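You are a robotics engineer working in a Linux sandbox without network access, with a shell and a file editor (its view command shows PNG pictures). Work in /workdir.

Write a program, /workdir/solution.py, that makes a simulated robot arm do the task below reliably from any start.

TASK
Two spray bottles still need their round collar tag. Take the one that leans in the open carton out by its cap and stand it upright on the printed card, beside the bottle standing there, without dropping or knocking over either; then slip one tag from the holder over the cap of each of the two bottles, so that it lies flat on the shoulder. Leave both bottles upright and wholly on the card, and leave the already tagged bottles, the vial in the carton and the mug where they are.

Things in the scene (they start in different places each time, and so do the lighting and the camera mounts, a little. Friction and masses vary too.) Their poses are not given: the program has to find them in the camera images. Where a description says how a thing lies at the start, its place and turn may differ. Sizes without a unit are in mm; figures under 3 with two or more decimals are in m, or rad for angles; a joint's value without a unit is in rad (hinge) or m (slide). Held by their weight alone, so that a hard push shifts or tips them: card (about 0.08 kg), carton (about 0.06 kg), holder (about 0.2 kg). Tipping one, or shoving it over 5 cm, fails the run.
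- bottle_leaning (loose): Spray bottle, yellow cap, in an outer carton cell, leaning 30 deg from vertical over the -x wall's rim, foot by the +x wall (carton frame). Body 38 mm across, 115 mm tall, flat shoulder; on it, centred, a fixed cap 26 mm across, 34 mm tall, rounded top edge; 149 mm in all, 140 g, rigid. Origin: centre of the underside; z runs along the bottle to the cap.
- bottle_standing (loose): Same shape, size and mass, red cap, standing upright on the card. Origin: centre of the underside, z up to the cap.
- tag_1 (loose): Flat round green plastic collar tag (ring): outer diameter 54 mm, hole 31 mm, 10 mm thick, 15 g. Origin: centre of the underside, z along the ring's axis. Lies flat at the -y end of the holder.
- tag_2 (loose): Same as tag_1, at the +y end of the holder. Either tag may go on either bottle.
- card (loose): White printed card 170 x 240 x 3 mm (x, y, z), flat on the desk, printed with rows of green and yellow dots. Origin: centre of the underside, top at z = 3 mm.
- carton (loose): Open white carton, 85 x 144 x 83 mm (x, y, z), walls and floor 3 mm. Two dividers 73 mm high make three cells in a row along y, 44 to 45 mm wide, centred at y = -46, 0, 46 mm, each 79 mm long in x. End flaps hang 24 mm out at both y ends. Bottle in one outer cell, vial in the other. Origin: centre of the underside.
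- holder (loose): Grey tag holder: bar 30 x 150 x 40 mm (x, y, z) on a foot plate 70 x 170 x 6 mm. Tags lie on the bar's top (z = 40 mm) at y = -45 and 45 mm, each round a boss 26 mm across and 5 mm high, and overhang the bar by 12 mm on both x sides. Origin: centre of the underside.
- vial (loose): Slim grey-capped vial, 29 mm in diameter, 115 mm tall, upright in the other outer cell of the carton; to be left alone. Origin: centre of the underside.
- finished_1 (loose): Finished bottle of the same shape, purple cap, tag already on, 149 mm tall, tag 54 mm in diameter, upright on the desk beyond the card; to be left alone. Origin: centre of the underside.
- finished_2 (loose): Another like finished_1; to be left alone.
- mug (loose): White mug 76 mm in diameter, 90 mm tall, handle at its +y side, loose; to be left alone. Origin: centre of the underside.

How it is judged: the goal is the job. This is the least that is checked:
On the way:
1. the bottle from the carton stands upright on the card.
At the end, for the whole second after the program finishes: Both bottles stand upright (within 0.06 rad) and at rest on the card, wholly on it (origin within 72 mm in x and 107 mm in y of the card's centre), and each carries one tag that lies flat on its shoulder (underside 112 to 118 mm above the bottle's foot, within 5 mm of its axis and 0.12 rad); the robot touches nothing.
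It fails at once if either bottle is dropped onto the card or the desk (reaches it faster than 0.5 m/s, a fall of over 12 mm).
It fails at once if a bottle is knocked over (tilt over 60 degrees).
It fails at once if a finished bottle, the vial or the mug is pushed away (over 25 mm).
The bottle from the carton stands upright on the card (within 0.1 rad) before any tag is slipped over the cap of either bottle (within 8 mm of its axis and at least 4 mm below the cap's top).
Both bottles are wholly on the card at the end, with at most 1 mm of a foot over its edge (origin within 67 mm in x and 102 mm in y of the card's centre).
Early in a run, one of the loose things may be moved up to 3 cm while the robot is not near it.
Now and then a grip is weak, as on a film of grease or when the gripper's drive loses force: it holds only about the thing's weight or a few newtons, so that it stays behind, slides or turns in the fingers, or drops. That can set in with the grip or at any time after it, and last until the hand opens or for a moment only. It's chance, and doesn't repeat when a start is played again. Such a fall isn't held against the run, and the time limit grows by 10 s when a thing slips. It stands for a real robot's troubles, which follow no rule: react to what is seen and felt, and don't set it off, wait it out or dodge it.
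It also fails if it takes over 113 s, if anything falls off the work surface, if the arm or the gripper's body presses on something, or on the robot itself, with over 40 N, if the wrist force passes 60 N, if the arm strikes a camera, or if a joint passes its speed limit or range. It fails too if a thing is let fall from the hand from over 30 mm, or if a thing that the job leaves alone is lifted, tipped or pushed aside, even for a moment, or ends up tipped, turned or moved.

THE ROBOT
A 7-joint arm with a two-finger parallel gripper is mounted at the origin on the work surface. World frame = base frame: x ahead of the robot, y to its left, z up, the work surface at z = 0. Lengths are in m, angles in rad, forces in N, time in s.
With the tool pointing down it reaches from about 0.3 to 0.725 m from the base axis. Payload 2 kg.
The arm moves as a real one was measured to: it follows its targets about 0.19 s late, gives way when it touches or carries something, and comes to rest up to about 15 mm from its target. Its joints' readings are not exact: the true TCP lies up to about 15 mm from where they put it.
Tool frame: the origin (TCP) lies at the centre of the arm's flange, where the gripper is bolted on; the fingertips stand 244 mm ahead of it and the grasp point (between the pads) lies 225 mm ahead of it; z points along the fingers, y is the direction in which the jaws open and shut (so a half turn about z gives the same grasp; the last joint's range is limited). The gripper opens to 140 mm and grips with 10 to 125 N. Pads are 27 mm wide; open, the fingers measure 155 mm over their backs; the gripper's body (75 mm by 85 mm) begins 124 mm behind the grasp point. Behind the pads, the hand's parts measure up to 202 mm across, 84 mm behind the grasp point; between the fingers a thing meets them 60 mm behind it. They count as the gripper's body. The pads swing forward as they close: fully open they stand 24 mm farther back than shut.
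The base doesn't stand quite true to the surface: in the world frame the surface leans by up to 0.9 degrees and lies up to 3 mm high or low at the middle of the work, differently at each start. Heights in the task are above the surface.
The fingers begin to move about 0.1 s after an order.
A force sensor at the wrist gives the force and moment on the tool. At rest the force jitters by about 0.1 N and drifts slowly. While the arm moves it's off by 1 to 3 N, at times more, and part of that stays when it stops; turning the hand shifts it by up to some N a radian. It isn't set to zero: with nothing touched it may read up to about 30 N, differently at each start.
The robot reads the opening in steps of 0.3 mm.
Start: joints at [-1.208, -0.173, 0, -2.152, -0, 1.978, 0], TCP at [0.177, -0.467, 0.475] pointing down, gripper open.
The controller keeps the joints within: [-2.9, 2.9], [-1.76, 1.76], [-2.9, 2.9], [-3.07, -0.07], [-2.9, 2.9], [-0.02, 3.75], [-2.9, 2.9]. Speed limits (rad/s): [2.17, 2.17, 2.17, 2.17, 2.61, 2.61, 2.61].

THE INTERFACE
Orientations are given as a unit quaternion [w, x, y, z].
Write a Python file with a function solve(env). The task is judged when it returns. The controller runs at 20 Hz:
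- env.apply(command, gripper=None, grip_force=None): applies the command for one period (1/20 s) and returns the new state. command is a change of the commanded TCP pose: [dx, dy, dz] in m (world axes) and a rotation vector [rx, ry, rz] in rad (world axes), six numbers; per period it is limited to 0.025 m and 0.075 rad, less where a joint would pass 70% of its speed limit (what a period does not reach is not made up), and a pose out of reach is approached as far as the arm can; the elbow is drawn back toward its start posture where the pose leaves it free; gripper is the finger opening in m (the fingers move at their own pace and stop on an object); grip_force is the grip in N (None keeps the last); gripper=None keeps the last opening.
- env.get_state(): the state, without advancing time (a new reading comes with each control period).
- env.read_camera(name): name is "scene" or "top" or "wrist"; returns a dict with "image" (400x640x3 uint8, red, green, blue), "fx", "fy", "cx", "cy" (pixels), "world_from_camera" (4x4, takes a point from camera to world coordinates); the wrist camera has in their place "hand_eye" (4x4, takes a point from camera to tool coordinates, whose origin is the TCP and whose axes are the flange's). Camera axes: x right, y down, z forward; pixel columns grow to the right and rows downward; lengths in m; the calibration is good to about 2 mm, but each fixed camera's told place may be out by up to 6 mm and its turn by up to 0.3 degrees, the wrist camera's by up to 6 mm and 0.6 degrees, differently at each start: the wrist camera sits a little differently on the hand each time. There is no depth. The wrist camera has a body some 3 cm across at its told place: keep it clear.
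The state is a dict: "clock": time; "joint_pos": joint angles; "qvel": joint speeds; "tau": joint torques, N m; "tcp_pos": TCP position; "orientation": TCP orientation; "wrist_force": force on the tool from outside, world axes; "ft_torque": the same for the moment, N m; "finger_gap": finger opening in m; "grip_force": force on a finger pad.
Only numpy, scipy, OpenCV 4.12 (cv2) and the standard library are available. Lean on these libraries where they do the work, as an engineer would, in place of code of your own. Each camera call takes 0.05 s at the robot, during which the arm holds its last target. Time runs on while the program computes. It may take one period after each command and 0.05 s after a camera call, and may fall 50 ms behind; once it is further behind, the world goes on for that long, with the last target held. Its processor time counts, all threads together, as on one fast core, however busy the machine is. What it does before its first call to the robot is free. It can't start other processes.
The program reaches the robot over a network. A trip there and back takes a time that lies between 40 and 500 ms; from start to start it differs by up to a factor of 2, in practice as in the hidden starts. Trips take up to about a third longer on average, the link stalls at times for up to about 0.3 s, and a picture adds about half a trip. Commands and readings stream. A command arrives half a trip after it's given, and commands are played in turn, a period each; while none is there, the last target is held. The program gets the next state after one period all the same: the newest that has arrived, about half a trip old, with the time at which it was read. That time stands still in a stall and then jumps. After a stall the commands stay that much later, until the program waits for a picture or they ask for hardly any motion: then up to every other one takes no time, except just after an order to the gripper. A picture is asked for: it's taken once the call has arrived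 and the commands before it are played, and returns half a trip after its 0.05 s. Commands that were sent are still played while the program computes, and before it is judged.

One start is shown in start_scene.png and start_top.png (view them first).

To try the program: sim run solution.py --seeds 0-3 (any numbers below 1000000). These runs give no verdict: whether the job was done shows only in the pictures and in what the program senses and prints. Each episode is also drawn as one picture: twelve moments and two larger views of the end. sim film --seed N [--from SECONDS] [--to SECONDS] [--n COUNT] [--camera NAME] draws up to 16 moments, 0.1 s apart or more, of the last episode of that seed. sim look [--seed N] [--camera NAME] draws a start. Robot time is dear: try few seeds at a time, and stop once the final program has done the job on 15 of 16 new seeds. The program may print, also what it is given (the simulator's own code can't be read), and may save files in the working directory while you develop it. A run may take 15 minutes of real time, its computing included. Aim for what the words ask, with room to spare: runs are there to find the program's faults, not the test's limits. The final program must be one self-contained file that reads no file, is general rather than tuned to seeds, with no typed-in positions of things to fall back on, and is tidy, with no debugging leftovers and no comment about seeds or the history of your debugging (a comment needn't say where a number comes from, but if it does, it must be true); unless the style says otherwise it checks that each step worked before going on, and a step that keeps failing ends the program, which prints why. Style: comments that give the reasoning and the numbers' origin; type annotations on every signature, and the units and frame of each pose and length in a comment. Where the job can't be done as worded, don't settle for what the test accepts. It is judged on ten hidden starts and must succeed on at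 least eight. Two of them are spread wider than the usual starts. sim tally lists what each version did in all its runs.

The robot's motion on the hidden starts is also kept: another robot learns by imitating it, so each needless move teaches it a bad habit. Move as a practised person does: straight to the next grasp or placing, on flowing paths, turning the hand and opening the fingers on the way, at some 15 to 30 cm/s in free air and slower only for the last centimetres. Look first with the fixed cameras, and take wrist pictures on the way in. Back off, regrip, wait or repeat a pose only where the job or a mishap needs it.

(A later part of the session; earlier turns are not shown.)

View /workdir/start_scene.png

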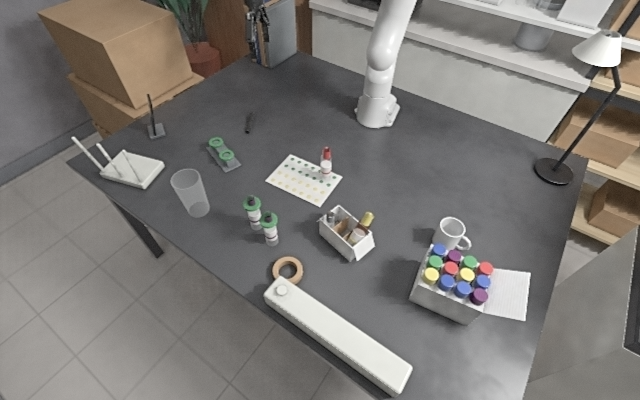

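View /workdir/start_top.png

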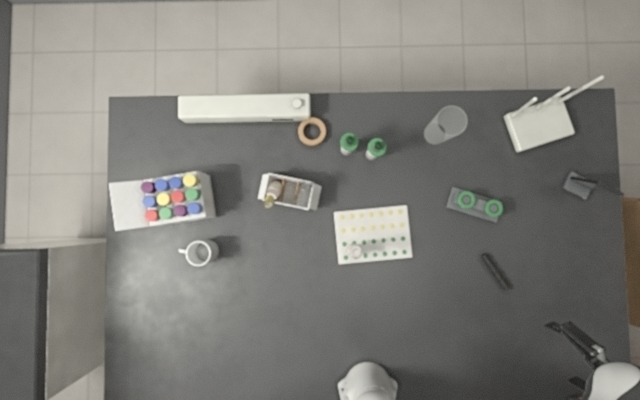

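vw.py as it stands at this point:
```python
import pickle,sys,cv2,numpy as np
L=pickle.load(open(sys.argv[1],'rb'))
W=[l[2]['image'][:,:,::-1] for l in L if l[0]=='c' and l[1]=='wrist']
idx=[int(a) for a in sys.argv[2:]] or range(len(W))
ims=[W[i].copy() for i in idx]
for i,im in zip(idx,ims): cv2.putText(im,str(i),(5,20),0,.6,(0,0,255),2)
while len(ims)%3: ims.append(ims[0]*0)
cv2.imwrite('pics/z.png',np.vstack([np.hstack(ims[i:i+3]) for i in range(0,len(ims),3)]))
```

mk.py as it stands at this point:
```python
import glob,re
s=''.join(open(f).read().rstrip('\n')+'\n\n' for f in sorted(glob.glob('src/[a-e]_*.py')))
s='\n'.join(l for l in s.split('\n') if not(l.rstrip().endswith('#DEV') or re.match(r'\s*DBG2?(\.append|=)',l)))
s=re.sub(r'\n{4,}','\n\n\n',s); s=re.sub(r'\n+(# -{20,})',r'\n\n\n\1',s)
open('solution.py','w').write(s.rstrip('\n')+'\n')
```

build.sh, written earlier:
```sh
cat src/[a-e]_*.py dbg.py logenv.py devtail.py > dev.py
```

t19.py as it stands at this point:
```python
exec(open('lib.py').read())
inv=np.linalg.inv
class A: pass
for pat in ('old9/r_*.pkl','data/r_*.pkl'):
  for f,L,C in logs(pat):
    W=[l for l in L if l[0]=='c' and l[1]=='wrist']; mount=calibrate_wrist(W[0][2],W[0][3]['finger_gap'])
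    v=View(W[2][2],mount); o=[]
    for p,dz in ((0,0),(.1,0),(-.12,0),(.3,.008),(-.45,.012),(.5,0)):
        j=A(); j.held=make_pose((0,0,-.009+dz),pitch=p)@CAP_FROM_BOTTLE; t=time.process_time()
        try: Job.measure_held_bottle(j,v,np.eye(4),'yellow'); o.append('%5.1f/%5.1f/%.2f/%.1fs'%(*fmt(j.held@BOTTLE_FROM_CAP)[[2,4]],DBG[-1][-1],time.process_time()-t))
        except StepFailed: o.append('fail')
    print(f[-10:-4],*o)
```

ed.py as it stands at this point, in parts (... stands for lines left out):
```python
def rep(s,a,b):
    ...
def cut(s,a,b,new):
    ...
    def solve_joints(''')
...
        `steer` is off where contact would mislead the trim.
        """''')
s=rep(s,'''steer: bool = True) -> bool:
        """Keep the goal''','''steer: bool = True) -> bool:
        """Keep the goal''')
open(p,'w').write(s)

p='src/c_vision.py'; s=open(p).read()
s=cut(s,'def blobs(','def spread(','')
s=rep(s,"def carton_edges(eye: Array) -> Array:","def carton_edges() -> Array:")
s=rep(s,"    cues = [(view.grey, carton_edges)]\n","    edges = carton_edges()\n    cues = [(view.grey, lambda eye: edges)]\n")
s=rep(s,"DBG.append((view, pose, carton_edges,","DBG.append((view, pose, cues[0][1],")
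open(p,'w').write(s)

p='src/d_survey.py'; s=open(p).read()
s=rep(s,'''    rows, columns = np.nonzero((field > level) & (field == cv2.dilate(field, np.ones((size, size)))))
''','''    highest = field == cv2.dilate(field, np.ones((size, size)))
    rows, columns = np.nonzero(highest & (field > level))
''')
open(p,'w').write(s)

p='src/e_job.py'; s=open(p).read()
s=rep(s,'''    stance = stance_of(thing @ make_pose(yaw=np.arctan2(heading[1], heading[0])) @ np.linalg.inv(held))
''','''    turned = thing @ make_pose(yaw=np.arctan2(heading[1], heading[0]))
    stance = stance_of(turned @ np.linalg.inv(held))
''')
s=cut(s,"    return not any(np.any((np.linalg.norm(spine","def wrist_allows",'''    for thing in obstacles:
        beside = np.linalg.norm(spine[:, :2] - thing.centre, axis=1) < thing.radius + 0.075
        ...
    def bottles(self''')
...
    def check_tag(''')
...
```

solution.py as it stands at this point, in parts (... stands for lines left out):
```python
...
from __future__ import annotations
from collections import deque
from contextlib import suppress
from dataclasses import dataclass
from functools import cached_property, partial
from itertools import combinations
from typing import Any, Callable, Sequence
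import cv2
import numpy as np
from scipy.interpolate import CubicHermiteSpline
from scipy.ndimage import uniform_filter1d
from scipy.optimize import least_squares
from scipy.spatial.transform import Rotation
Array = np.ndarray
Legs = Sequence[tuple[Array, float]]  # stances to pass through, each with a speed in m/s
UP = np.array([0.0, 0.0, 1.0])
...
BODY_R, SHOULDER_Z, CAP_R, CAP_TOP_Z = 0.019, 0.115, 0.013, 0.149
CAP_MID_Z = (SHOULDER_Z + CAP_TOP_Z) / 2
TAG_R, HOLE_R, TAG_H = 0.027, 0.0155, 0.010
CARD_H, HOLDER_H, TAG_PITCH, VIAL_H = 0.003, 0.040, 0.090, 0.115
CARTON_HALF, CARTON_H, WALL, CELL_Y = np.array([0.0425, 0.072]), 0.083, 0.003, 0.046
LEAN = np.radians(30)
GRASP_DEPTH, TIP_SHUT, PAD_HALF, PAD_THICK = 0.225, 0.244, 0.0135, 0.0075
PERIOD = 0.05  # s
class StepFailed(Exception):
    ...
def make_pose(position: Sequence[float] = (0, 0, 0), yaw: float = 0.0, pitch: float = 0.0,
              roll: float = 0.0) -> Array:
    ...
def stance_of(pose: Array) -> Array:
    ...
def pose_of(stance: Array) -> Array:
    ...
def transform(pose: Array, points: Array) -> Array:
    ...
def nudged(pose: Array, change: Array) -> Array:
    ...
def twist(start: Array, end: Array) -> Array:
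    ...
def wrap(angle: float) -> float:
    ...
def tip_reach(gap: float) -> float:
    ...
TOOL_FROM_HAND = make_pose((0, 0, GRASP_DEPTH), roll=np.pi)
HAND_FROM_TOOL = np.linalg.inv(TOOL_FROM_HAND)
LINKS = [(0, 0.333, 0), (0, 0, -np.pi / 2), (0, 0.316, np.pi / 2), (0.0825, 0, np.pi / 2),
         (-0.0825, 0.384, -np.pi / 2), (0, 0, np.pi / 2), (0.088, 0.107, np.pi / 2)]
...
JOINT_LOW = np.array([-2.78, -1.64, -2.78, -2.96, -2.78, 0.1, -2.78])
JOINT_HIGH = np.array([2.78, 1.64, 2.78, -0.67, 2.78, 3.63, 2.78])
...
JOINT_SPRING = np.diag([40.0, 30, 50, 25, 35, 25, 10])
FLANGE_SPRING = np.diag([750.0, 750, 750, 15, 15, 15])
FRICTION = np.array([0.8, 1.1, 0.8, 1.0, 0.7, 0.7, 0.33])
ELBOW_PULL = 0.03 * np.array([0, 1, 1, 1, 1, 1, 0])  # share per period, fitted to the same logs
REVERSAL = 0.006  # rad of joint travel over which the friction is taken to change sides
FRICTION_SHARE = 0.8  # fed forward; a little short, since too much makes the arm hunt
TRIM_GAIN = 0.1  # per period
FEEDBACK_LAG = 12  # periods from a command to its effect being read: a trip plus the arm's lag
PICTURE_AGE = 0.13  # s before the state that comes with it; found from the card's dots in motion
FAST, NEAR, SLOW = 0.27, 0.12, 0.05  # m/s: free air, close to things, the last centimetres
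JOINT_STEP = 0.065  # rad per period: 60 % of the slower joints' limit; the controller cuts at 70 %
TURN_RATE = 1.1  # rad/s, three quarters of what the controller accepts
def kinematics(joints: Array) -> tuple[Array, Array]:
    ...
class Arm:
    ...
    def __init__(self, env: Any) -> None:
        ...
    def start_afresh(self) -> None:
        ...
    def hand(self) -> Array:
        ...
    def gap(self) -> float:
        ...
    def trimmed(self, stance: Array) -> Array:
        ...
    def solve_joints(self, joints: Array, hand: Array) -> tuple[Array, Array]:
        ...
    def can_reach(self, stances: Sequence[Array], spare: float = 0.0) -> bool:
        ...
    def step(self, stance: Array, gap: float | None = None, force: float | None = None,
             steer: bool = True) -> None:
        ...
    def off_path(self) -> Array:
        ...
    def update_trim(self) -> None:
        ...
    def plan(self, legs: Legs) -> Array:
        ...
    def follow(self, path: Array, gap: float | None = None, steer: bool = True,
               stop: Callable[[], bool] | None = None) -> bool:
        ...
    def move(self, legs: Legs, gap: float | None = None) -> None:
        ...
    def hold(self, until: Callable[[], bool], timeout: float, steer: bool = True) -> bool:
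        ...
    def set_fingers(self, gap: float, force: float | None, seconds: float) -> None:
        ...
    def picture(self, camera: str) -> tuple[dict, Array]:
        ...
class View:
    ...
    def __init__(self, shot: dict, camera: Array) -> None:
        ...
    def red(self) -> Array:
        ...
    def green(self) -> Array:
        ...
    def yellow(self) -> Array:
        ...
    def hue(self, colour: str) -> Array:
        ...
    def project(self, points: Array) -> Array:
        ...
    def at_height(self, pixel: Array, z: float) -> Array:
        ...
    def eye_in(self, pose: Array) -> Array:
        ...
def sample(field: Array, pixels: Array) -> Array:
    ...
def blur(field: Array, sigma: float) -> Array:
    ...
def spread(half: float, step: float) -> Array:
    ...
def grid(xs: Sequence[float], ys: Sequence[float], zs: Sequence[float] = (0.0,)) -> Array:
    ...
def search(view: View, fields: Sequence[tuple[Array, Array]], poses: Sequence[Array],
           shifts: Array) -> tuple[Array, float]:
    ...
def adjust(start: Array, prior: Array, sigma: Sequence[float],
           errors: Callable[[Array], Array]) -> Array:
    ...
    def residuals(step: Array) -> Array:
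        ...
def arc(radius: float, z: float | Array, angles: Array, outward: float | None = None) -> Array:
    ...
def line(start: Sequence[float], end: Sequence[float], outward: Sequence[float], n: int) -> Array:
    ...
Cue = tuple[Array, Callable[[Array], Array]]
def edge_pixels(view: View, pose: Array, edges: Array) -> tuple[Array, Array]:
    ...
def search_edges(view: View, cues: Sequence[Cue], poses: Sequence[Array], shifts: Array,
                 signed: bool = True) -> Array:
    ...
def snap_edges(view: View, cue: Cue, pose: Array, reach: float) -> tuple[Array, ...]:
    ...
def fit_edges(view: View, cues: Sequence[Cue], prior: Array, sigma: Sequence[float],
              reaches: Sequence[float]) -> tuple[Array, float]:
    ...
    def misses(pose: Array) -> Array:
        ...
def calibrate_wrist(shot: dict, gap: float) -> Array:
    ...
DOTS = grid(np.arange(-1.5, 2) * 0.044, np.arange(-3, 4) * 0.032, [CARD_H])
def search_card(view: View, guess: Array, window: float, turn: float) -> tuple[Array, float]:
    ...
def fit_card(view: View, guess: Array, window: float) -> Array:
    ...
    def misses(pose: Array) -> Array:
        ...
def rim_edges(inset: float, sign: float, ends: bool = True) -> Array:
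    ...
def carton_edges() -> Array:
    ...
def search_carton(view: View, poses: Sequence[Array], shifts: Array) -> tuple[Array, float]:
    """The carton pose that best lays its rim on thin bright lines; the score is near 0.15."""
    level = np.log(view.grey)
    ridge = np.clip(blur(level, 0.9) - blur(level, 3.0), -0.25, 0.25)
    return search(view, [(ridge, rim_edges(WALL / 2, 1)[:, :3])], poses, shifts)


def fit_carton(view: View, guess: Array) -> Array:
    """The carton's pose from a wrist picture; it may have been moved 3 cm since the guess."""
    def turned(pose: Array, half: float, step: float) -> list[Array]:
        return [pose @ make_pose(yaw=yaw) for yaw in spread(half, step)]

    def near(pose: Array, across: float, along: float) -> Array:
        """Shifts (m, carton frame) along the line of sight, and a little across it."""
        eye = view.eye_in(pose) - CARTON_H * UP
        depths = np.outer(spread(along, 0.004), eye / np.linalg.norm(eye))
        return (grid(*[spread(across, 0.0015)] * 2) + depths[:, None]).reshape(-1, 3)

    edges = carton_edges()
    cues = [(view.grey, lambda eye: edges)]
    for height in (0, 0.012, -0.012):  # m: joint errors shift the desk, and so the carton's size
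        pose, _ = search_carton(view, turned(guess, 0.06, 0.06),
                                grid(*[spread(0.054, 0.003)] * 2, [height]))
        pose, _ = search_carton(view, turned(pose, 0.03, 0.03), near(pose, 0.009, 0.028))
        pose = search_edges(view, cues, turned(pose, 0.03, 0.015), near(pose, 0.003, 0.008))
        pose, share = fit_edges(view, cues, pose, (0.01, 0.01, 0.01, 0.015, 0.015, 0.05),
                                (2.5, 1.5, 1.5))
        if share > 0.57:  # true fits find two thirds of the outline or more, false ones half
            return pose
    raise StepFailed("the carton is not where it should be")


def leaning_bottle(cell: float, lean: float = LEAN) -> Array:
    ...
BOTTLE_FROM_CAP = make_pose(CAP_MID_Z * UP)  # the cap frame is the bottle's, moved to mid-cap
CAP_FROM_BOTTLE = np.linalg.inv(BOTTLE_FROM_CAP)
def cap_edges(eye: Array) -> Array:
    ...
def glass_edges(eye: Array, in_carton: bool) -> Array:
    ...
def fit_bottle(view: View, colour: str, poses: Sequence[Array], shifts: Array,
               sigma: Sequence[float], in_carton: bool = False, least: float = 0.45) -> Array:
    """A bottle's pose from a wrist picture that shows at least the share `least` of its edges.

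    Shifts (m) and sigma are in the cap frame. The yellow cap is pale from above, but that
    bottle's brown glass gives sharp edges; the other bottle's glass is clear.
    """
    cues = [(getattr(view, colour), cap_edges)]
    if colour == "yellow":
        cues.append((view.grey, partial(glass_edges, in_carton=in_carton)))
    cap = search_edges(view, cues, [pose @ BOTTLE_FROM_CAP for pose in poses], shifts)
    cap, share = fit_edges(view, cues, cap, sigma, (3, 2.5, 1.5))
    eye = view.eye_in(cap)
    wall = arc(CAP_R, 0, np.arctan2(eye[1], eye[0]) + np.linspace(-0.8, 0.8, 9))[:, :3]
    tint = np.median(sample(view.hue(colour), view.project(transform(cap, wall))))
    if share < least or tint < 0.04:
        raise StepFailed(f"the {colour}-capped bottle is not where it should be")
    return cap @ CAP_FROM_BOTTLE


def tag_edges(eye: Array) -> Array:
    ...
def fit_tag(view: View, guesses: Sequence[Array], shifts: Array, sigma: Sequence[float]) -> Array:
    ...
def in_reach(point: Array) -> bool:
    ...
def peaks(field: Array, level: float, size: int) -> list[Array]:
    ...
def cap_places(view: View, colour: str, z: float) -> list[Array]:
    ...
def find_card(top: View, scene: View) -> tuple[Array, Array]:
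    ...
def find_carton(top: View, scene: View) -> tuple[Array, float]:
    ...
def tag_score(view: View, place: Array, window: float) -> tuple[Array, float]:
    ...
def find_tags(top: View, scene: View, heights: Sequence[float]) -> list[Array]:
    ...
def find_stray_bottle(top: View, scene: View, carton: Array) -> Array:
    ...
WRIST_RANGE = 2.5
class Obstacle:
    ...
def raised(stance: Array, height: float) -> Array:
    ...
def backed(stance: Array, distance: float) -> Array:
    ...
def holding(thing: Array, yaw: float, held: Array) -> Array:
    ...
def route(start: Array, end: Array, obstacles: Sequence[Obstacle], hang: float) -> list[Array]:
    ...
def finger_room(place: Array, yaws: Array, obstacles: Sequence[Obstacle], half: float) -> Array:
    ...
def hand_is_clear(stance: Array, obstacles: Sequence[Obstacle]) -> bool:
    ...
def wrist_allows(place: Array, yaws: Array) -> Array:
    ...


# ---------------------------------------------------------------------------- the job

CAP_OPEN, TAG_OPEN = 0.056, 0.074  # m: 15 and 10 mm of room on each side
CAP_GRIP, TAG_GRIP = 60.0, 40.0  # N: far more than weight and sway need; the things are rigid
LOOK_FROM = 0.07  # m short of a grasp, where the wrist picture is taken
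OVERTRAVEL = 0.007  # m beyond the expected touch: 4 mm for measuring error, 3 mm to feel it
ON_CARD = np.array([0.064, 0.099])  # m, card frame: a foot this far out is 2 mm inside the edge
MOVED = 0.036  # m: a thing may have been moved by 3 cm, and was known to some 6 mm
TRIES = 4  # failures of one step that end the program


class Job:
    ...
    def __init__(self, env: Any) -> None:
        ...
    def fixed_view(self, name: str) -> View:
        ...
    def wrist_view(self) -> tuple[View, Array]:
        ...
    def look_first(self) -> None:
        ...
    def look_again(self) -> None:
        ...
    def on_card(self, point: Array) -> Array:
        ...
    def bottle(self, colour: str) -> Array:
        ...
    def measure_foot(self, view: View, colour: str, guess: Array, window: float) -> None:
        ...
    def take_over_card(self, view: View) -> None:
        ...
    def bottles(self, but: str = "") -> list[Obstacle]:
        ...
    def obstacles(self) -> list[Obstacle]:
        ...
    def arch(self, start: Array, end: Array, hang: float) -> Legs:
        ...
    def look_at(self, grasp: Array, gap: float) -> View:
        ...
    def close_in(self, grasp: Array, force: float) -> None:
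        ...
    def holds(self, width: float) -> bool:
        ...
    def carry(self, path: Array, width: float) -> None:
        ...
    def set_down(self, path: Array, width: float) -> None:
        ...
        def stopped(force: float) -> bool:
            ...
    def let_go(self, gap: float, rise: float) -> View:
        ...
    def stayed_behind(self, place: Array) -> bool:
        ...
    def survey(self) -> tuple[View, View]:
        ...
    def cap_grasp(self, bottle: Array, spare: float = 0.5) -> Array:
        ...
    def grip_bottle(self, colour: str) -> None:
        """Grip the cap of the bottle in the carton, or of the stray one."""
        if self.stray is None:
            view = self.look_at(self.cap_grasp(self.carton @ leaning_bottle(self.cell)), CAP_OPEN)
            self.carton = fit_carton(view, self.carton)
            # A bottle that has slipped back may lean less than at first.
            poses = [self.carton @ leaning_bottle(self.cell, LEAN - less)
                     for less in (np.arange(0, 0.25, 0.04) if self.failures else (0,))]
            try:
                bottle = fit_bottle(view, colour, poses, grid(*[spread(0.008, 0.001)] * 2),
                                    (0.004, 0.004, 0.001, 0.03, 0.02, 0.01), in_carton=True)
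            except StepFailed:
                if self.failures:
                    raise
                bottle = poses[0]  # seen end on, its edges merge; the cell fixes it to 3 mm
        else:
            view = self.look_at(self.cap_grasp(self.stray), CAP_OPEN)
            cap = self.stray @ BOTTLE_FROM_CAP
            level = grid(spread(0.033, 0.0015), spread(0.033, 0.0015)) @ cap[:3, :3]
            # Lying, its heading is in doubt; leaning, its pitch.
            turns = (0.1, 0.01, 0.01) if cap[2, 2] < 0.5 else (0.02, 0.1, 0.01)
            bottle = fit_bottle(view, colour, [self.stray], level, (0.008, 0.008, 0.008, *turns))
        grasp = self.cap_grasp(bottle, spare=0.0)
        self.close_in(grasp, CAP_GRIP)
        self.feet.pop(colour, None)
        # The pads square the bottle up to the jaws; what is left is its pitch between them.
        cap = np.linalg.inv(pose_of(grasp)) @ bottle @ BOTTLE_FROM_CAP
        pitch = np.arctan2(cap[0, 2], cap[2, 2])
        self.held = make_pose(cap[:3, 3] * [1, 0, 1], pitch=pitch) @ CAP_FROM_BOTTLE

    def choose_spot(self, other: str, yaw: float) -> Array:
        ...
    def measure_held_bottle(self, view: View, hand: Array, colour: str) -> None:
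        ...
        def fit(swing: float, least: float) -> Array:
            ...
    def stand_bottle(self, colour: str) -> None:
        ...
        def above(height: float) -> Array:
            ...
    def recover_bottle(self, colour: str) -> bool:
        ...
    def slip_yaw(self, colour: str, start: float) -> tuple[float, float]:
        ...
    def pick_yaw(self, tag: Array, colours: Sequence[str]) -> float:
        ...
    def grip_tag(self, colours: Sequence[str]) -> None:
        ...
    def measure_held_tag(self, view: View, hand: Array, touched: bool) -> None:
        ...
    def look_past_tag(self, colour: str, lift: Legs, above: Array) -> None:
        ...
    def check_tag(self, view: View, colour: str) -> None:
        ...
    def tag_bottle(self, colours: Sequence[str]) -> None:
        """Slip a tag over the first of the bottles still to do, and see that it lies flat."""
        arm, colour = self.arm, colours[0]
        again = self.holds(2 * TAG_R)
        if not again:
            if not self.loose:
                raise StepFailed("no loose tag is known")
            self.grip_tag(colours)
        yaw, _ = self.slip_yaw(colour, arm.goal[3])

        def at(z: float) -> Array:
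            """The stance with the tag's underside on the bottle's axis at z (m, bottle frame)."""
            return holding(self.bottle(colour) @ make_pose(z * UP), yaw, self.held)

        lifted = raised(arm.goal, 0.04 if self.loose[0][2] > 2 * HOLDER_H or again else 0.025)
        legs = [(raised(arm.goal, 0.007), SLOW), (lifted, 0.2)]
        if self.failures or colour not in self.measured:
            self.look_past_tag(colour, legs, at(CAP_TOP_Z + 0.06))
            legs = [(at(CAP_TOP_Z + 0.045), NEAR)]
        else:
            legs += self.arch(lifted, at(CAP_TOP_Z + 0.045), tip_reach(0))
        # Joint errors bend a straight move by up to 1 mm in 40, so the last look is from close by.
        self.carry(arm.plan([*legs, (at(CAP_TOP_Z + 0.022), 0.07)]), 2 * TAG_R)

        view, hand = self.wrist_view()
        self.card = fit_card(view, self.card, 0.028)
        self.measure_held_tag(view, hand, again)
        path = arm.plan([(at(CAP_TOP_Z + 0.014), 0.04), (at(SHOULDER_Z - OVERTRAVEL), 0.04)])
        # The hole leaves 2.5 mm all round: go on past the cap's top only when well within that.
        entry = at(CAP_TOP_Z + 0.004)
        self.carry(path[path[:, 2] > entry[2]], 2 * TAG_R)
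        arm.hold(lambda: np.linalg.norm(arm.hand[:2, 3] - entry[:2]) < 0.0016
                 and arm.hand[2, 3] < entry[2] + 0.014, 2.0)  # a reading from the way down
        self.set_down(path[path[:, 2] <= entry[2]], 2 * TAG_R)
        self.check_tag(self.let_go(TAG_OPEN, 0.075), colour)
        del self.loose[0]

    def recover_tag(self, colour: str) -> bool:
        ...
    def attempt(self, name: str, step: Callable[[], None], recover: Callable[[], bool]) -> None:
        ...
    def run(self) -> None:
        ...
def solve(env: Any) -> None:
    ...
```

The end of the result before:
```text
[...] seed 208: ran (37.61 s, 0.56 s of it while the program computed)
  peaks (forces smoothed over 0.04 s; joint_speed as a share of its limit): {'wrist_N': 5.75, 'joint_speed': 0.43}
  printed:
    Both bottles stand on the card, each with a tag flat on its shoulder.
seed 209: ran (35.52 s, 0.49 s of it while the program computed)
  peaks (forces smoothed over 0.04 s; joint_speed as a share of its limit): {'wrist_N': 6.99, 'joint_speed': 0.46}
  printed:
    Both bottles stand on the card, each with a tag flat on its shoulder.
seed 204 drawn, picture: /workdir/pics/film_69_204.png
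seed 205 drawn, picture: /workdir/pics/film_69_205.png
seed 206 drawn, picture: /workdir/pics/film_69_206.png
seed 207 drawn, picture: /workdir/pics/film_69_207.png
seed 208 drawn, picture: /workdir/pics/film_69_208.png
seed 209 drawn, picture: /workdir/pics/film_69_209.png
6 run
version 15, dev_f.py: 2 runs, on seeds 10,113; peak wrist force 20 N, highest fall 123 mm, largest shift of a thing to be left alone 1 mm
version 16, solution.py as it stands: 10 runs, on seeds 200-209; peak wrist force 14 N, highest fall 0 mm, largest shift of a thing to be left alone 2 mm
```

```bash
cd /workdir; mv data/r_* old13/; sim run dev.py --seeds 204 2>&1| grep -v drawn | cut -c1-170; python vw.py data/r_*.pkl
```

View /workdir/pics/z.png

```text
seed 204: ran (39.72 s, 0.5 s of it while the program computed)
  peaks (forces smoothed over 0.04 s; joint_speed as a share of its limit): {'wrist_N': 7.35, 'joint_speed': 0.46}
  printed:
      cap [445.6 365.8   7.5  24.9  -1.5  -0. ] [-42.9  46.  126.8  -0.  -30.   -0. ] [0.01 0.47]
      grasp 7.75 [ 1.03 -1.89 -2.66]
      held [-2.8 -0.1 -8.1 -0.  -0.2  1.3] [0.12 0.76]
      foot red [-5.84 45.61  3.  ] [-6.02 47.27  3.  ] [454.   37.1   0.6  -3.7  -1.3  -0.4] [0.17 0.71]
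      set down 13.8083 [ 1.13  0.51 -2.13] 1.7
      foot yellow [ 42.46 -29.58   3.  ] [ 40. -30.   3.] [454.7  37.1   5.7  -3.7  -1.7  -0.4] [0.13 0.9 ]
      tag [ 607.  -271.7   38.5   -3.7   -2.5    0.5] [ 617.92 -263.8    40.55] 47.86223066044369 [0.24 0.75]
      grasp 19.1083 [0.7  1.16 0.01]
      held [-1.   0.1 -6.1  0.   0.   0.5] [0.23 0.93] [453.6  39.8   1.3  -3.8  -1.2  -0.1] 59.34120042254501 [ 0.99  2.67 -4.53 -0.   -0.    0.  ]
      aligned 23.2 0.21 [ 1.21 -0.93 13.  ]
      set down 24.8917 [ 0.15 -0.08 -0.21] 16.6
      seated [ 3.  -0.3 -2.2 -0.1 -2.8  2.6] 26.575 [0.2  0.88]
      tag [ 544.  -338.7   40.5   -3.7   -1.4    0. ] [ 557.77 -327.29   40.55] 47.86223066044369 [0.24 0.74]
      grasp 30.7167 [0.61 0.51 0.01]
      held [-0.2  0.1 -9.2  0.   0.3  0.3] [0.23 0.86] [453.   38.1   0.3  -3.8  -1.1  -0.2] 59.341293718141294 [-0.74 -1.07 -2.83 -0.   -0.    0.  ]
      aligned 34.6667 0.35 [ 1.49 -0.34  7.06]
      set down 36.5333 [-0.13 -0.05 -1.53] 14.5
      seated [ 2.5 -0.3 -1.9 -0.1 -1.8  3.7] 38.225 [0.2  0.86]
    Both bottles stand on the card, each with a tag flat on its shoulder.
    LOG data/r_1799223106282.pkl
1 run
```

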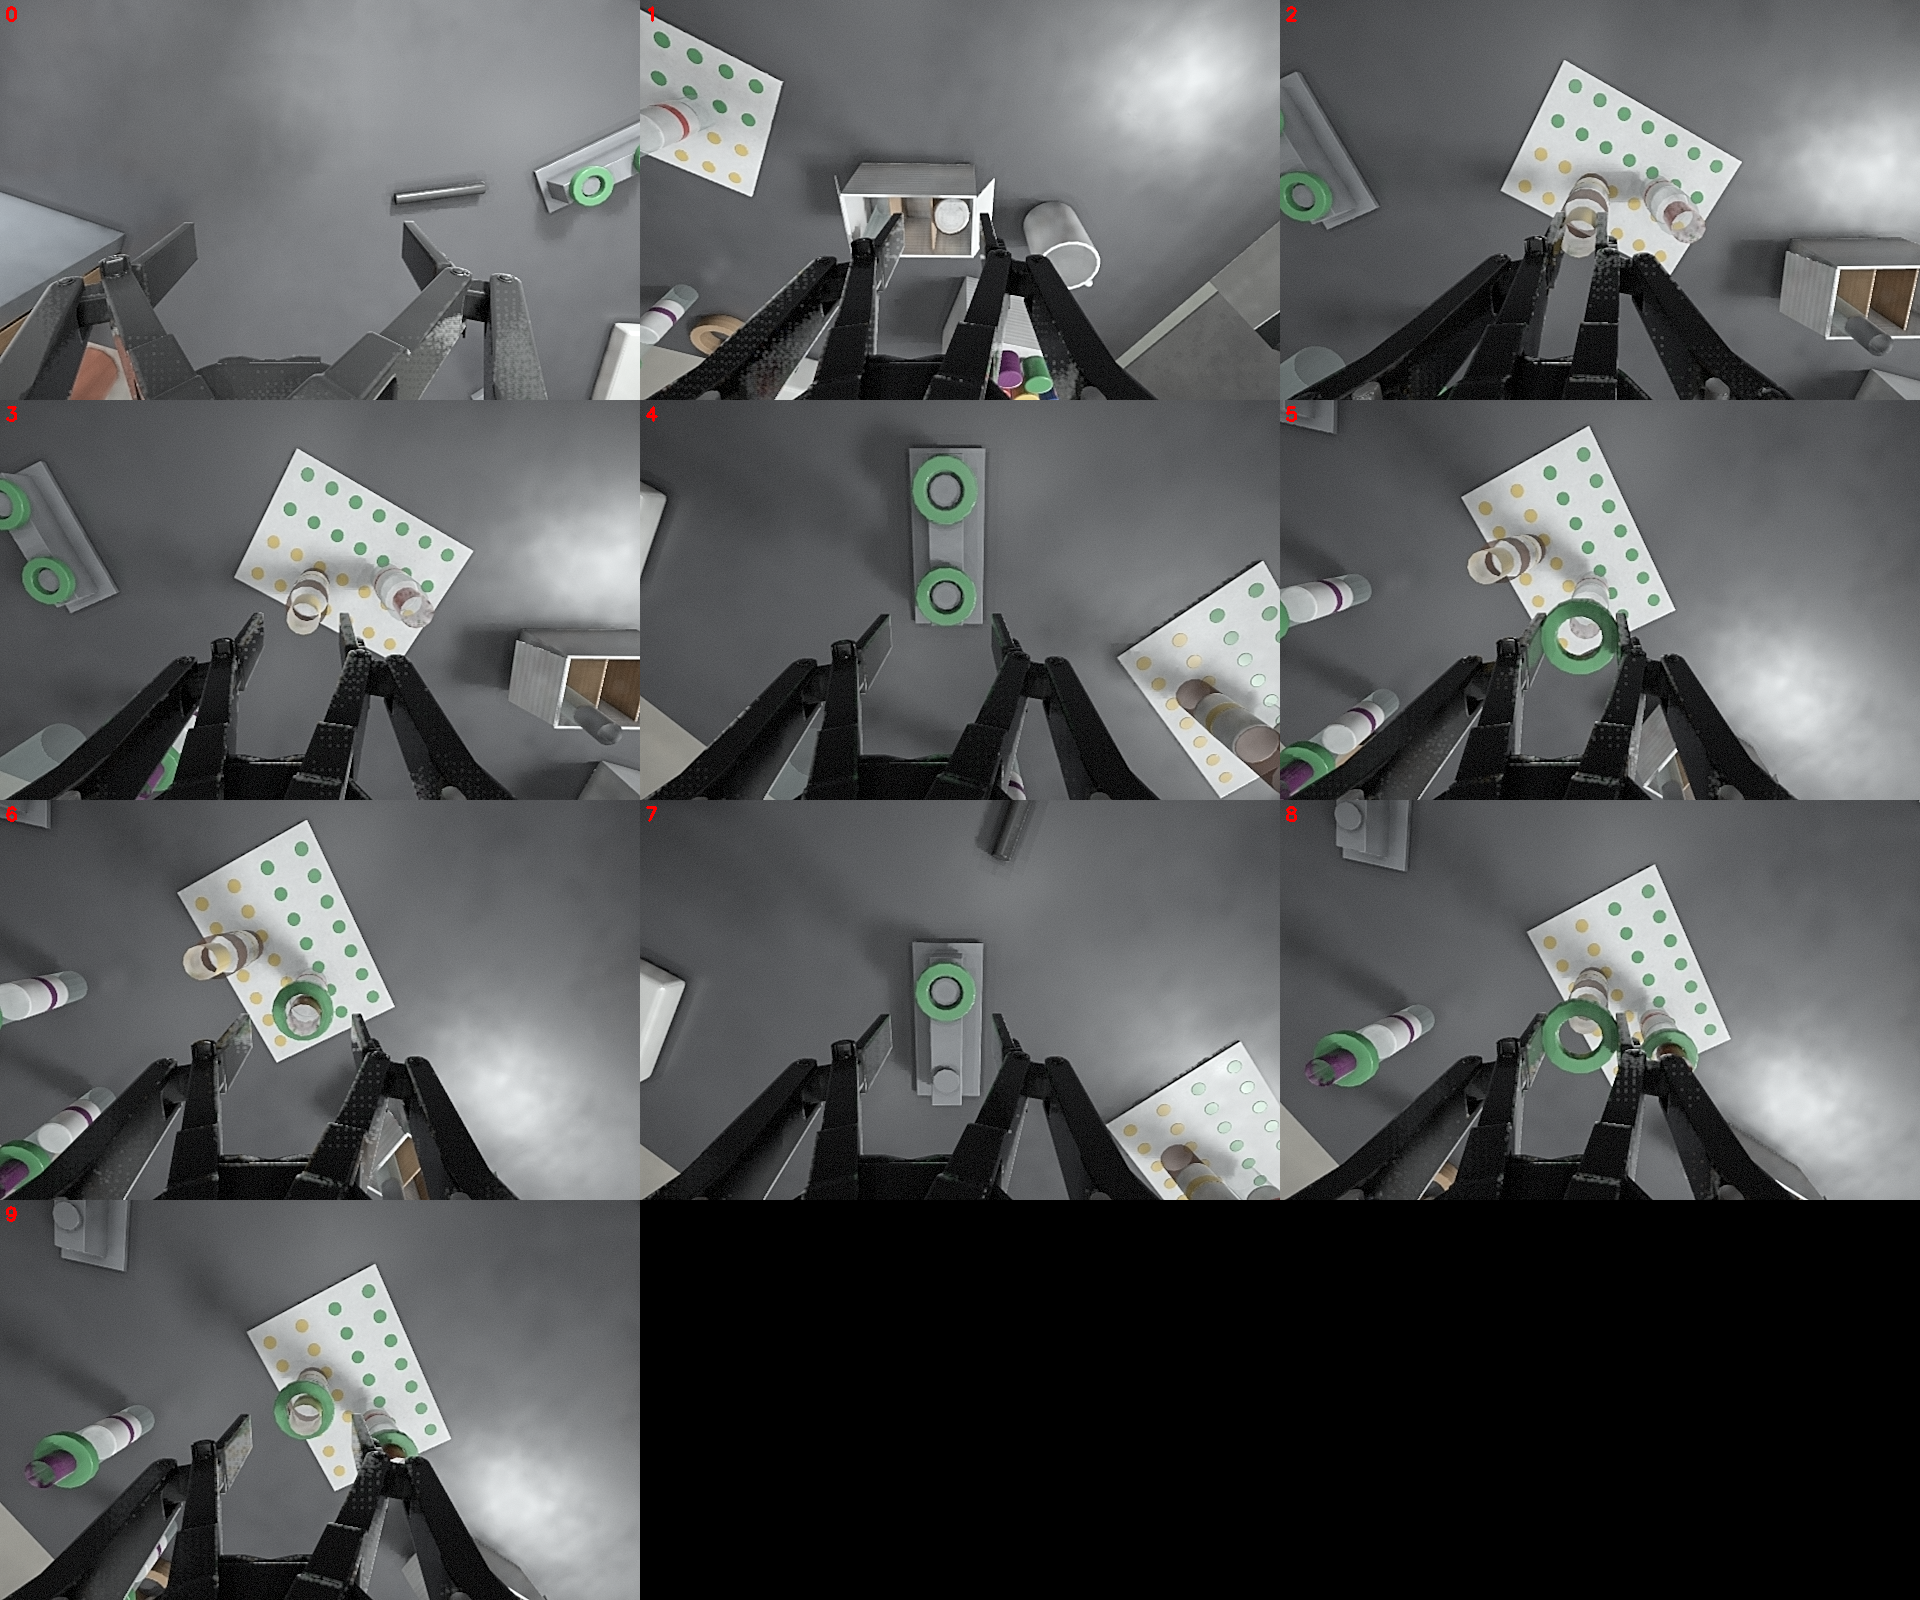

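```bash
cd /workdir; cat > t20.py <<'E'
exec(open('lib.py').read())
inv=np.linalg.inv; T=[];O=[];FS=[]
for pat in ('old9/r_*.pkl','old10/r_*','old13/r_*','data/r_*.pkl'):
  for f,L,C in logs(pat):
    for i,c in enumerate(C):
        if c[0]=='fit_tag' and c[4] is not None and len(c[3][1])>500 and .1<c[4][2,3]<.135 and C[i-1][0]=='fit_card':
            O.append((inv(c[3][0][0])@c[4])[:2,3]*1e3); T.append(fmt(C[i-2][4])[4:] if C[i-2][0]=='fit_card' else fmt(C[i-3][4])[4:])
    if C and C[0][0]=='fit_carton' and C[0][4] is not None:
        v=View(C[0][1],C[0][2])
        try: fit_bottle(v,'yellow',[C[0][4]@leaning_bottle(0,LEAN-l) for l in np.arange(0,.25,.04)],grid(*[spread(0.008, 0.001)] * 2),(0.004, 0.004, 0.001, 0.03, 0.02, 0.01),True)
        except StepFailed: pass
        FS.append(DBG[-1][-1])
T=np.array(T);O=np.array(O); P=-56*np.radians(T)*[1,-1]
print(len(O),'seen tilt',T.mean(0),T.std(0),'seated',O.mean(0),O.std(0),'predicted',P.mean(0),'residual',(O-P).mean(0),(O-P).std(0))
print('empty cell shares',np.sort(FS))
E
python t20.py
```

```text
41 seen tilt [-0.95 -0.77] [0.56 0.4 ] seated [ 1.25 -1.03] [0.83 0.74] predicted [ 0.92 -0.75] residual [ 0.32 -0.28] [0.89 0.92]
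empty cell shares [0.21 0.24 0.24 0.25 0.26 0.26 0.26 0.26 0.26 0.28 0.28 0.28 0.29 0.29 0.29 0.31 0.31 0.31 0.32 0.32 0.34 0.35 0.36]
```

```bash
cd /workdir; cat > ed.py <<'E'
def rep(s,a,b):
    assert s.count(a)==1,(s.count(a),a); return s.replace(a,b)
p='src/e_job.py'; s=open(p).read()
s=rep(s,'''            """The stance with the tag's underside on the bottle's axis at z (m, bottle frame)."""
            return holding(self.bottle(colour) @ make_pose(z * UP), yaw, self.held)
''','''            """The stance with the tag's underside on the bottle's axis at z (m, bottle frame).

            Most of the 1 degree by which the bottle seems to lean is an error in the wrist's
            readings, which turns the camera but not the way the hand travels: so go straight down.
            """
            hover = holding(self.bottle(colour) @ make_pose(HOVER_Z * UP), yaw, self.held)
            return raised(hover, z - HOVER_Z)
''')
s=rep(s,'''        # Joint errors bend a straight move by up to 1 mm in 40, so the last look is from close by.
        self.carry(arm.plan([*legs, (at(CAP_TOP_Z + 0.022), 0.07)]), 2 * TAG_R)''','''        self.carry(arm.plan([*legs, (at(HOVER_Z), 0.07)]), 2 * TAG_R)''')
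s=rep(s,"OVERTRAVEL = ",'''# Joint errors bend a straight move by up to 1 mm in 40, so a tag gets its last look close above
# the cap (m, bottle frame); the fingertips, 10 mm below the tag, are then 12 mm clear of it.
HOVER_Z = CAP_TOP_Z + 0.022
OVERTRAVEL = ''')
open(p,'w').write(s)
p='src/c_vision.py'; s=open(p).read()
s=rep(s,"if share < least or tint < 0.04:",'if share < least or colour == "red" and tint < 0.04:')
s=rep(s,"least: float = 0.45","least: float = 0.42")
s=rep(s,"""the other bottle's glass is clear.
""","""the other bottle's glass is clear, so its cap must
    show its colour. Where no bottle is, stray edges make up a share of 0.36 at most.
""")
open(p,'w').write(s)
E
python ed.py; sh build.sh; python mk.py; awk 'length>100{print FNR": "length}' solution.py; sed -n '/^def fit_bottle/,/^def tag_edges/p' solution.py; sim run solution.py --seeds 300-305 2>&1 | grep -v drawn| cut -c1-200
```

```text
def fit_bottle(view: View, colour: str, poses: Sequence[Array], shifts: Array,
               sigma: Sequence[float], in_carton: bool = False, least: float = 0.42) -> Array:
    """A bottle's pose from a wrist picture that shows at least the share `least` of its edges.

    Shifts (m) and sigma are in the cap frame. The yellow cap is pale from above, but that
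    bottle's brown glass gives sharp edges; the other bottle's glass is clear, so its cap must
    show its colour. Where no bottle is, stray edges make up a share of 0.36 at most.
    """
    cues = [(getattr(view, colour), cap_edges)]
    if colour == "yellow":
        cues.append((view.grey, partial(glass_edges, in_carton=in_carton)))
    cap = search_edges(view, cues, [pose @ BOTTLE_FROM_CAP for pose in poses], shifts)
    cap, share = fit_edges(view, cues, cap, sigma, (3, 2.5, 1.5))
    eye = view.eye_in(cap)
    wall = arc(CAP_R, 0, np.arctan2(eye[1], eye[0]) + np.linspace(-0.8, 0.8, 9))[:, :3]
    tint = np.median(sample(view.hue(colour), view.project(transform(cap, wall))))
    if share < least or colour == "red" and tint < 0.04:
        raise StepFailed(f"the {colour}-capped bottle is not where it should be")
    return cap @ CAP_FROM_BOTTLE


def tag_edges(eye: Array) -> Array:
seed 300: ran (35.97 s, 0.34 s of it while the program computed)
  peaks (forces smoothed over 0.04 s; joint_speed as a share of its limit): {'wrist_N': 6.96, 'joint_speed': 0.47}
  printed:
    Both bottles stand on the card, each with a tag flat on its shoulder.
seed 301: ran (44.88 s, 0.53 s of it while the program computed)
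  peaks (forces smoothed over 0.04 s; joint_speed as a share of its limit): {'wrist_N': 7.5, 'joint_speed': 0.44}
  printed:
    Tagging the red-capped bottle: no tag is where it should be; trying again.
    Tagging the red-capped bottle: no tag is where it should be; trying again.
    Tagging the red-capped bottle: no tag is where it should be; trying again.
    Stopped: Tagging the red-capped bottle failed 4 times; no tag is where it should be.
seed 302: ran (35.88 s, 0.48 s of it while the program computed)
  peaks (forces smoothed over 0.04 s; joint_speed as a share of its limit): {'wrist_N': 7.67, 'joint_speed': 0.38}
  printed:
    Both bottles stand on the card, each with a tag flat on its shoulder.
seed 303: ran (35.72 s, 0.58 s of it while the program computed)
  peaks (forces smoothed over 0.04 s; joint_speed as a share of its limit): {'wrist_N': 7.36, 'joint_speed': 0.45}
  printed:
    Both bottles stand on the card, each with a tag flat on its shoulder.
seed 304: ran (39.56 s, 0.55 s of it while the program computed)
  peaks (forces smoothed over 0.04 s; joint_speed as a share of its limit): {'wrist_N': 6.14, 'joint_speed': 0.48}
  printed:
    Both bottles stand on the card, each with a tag flat on its shoulder.
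seed 305: ran (33.9 s, 0.47 s of it while the program computed)
  peaks (forces smoothed over 0.04 s; joint_speed as a share of its limit): {'wrist_N': 6.45, 'joint_speed': 0.37}
  printed:
    Both bottles stand on the card, each with a tag flat on its shoulder.
6 run
```

```bash
cd /workdir; ls -t pics/film_*_301.png | head -1 | xargs -I{} cp {} pics/a.png; sim film --seed 301 --from 14 --to 44 --n 16 --camera wrist
```

View /workdir/pics/a.png

```text
picture: /workdir/pics/part_3_301.png
```

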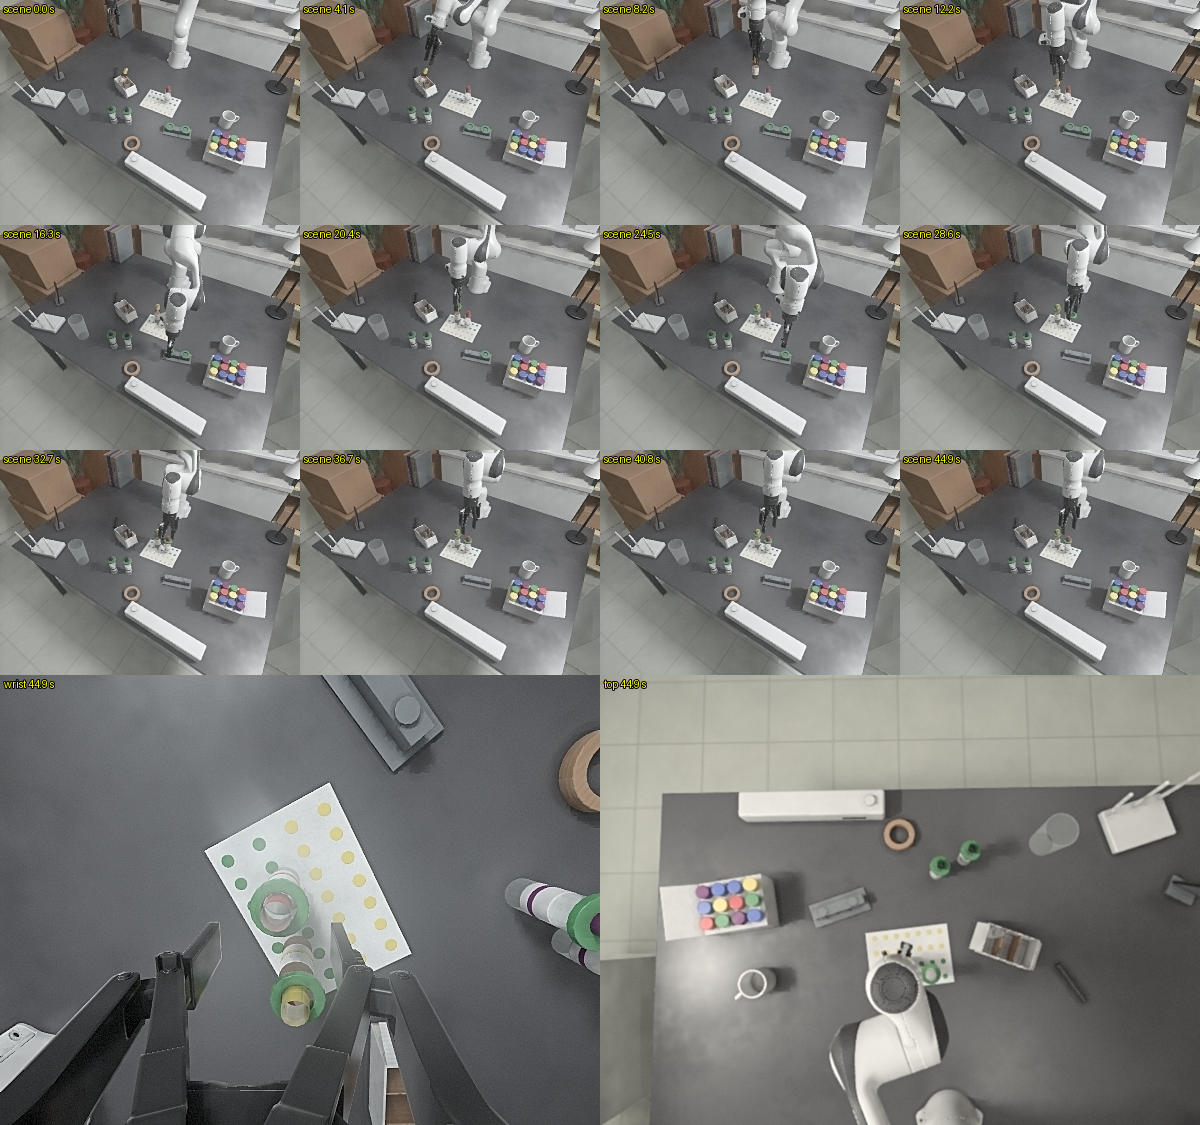

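```bash
cd /workdir; mv data/r_* old13/; sim run dev.py --seeds 301 2>&1| grep -v drawn | cut -c1-170; cat > t21.py <<'E'
exec(open('lib.py').read())
R=[]
for pat in ('old9/r_*.pkl','old10/r_*','old13/r_*','data/r_*.pkl'):
  for f,L,C in logs(pat):
    for i,c in enumerate(C):
        if c[0]=='fit_tag':
            v=View(c[1],c[2])
            try: fit_tag(v,*c[3])
            except StepFailed: pass
            R.append((round(DBG[-1][-2],3),round(DBG[-1][-1],2),f[-10:-4],i,DBG[-1]))
R.sort(key=lambda r:r[0]); print([r[:4] for r in R[:8]]); o=R[:6]; R.sort(key=lambda r:r[1]); print([r[:4] for r in R[:8]])
sheet([r[4] for r in o+R[:6]],n=6,k=3,h=52)
E
python t21.py
```

View /workdir/pics/z.png

```text
seed 301: ran (44.93 s, 0.5 s of it while the program computed)
  peaks (forces smoothed over 0.04 s; joint_speed as a share of its limit): {'wrist_N': 7.22, 'joint_speed': 0.45}
  printed:
      cap [ 478.7 -180.6    0.5  -20.9   -0.    -1. ] [-43.1 -45.9 126.5  -0.  -30.4   0.1] [0.08 0.75]
      grasp 5.2333 [-2.61 -1.26 -0.95]
      held [  2.7   0.3 -11.   -0.   -4.4   0.8] [0.1  0.69]
      foot red [-16.25  40.97   3.  ] [-14.88  40.13   3.  ] [453.9  94.9  -0.8   5.6   0.1  -1.2] [0.15 0.72]
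      set down 10.5167 [ 0.15 -0.16 -3.45] 29.0
      foot yellow [-43.5 -45.8   3. ] [-45. -45.   3.] [455.3  94.8   0.4   5.5  -0.2  -1.2] [0.13 0.82]
      tag [620.3 260.8  38.9   5.5   0.   -1.8] [627.62 255.46  39.18] -72.16585897853503 [0.2  0.85]
      grasp 15.5333 [ 0.57 -2.15  0.05]
      held [ -1.9   0.1 -10.   -0.    0.6  -0.2] [0.18 0.82] [454.4  96.6  -0.1   5.6   0.   -0.6] -72.16539143946468 [ 0.7  -1.69  2.81  0.    0.   -0.  ]
      aligned 19.0167 0.42 [0.77 1.29 3.08]
      set down 20.9333 [ 0.12 -0.79 -2.66] 17.8
      seated [ 0.6 -0.5  1.1  0.   1.6  0.5] 22.6083 [0.13 0.75]
      tag [592.5 347.5  39.2   5.6  -0.   -1.6] [597.19 340.73  39.18] -72.16585897853503 [0.2  0.75]
      grasp 26.3167 [ 0.8  -2.25  0.03]
      held [-2.5  0.  -8.5  0.  -0.1 -0.8] [0.16 0.78] [454.3  97.9   0.9   5.4   0.7  -0.3] -112.27176429853077 [ 0.4  -2.32  1.77  0.01  0.   -0.  ]
      aligned 29.8833 0.25 [0.58 1.27 7.79]
      set down 31.5667 [-0.08 -0.21 -1.24] 13.9
    Tagging the red-capped bottle: no tag is where it should be; trying again.
      tags [array([0.7 , 0.02, 0.12]), array([ 0.75, -0.07,  0.12]), array([0.43, 0.05, 0.12]), array([0.62, 0.52, 0.12]), array([0.44, 0.14, 0.12])]
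    Tagging the red-capped bottle: no tag is where it should be; trying again.
      tags [array([0.7 , 0.02, 0.12]), array([ 0.75, -0.07,  0.12]), array([0.43, 0.05, 0.12]), array([0.62, 0.52, 0.12]), array([0.44, 0.13, 0.12])]
    Tagging the red-capped bottle: no tag is where it should be; trying again.
      tags [array([0.7 , 0.02, 0.12]), array([ 0.75, -0.07,  0.12]), array([0.43, 0.05, 0.12]), array([0.62, 0.52, 0.12]), array([0.44, 0.13, 0.12])]
    Stopped: Tagging the red-capped bottle failed 4 times; no tag is where it should be.
    LOG data/r_1799223458926.pkl
1 run
[(0.089, 0.76, '458926', 20), (0.089, 0.79, '458926', 22), (0.09, 0.82, '458926', 18), (0.091, 0.79, '458926', 16), (0.127, 0.75, '458926', 11), (0.15, 0.79, '113315', 11), (0.162, 0.78, '458926', 14), (0.166, 0.85, '184176', 16)]
[(0.207, 0.57, '522859', 18), (0.211, 0.57, '122210', 12), (0.213, 0.6, '015986', 7), (0.218, 0.6, '187699', 7), (0.219, 0.6, '010299', 13), (0.218, 0.61, '006456', 7), (0.217, 0.62, '810936', 7), (0.221, 0.62, '010299', 8)]
```

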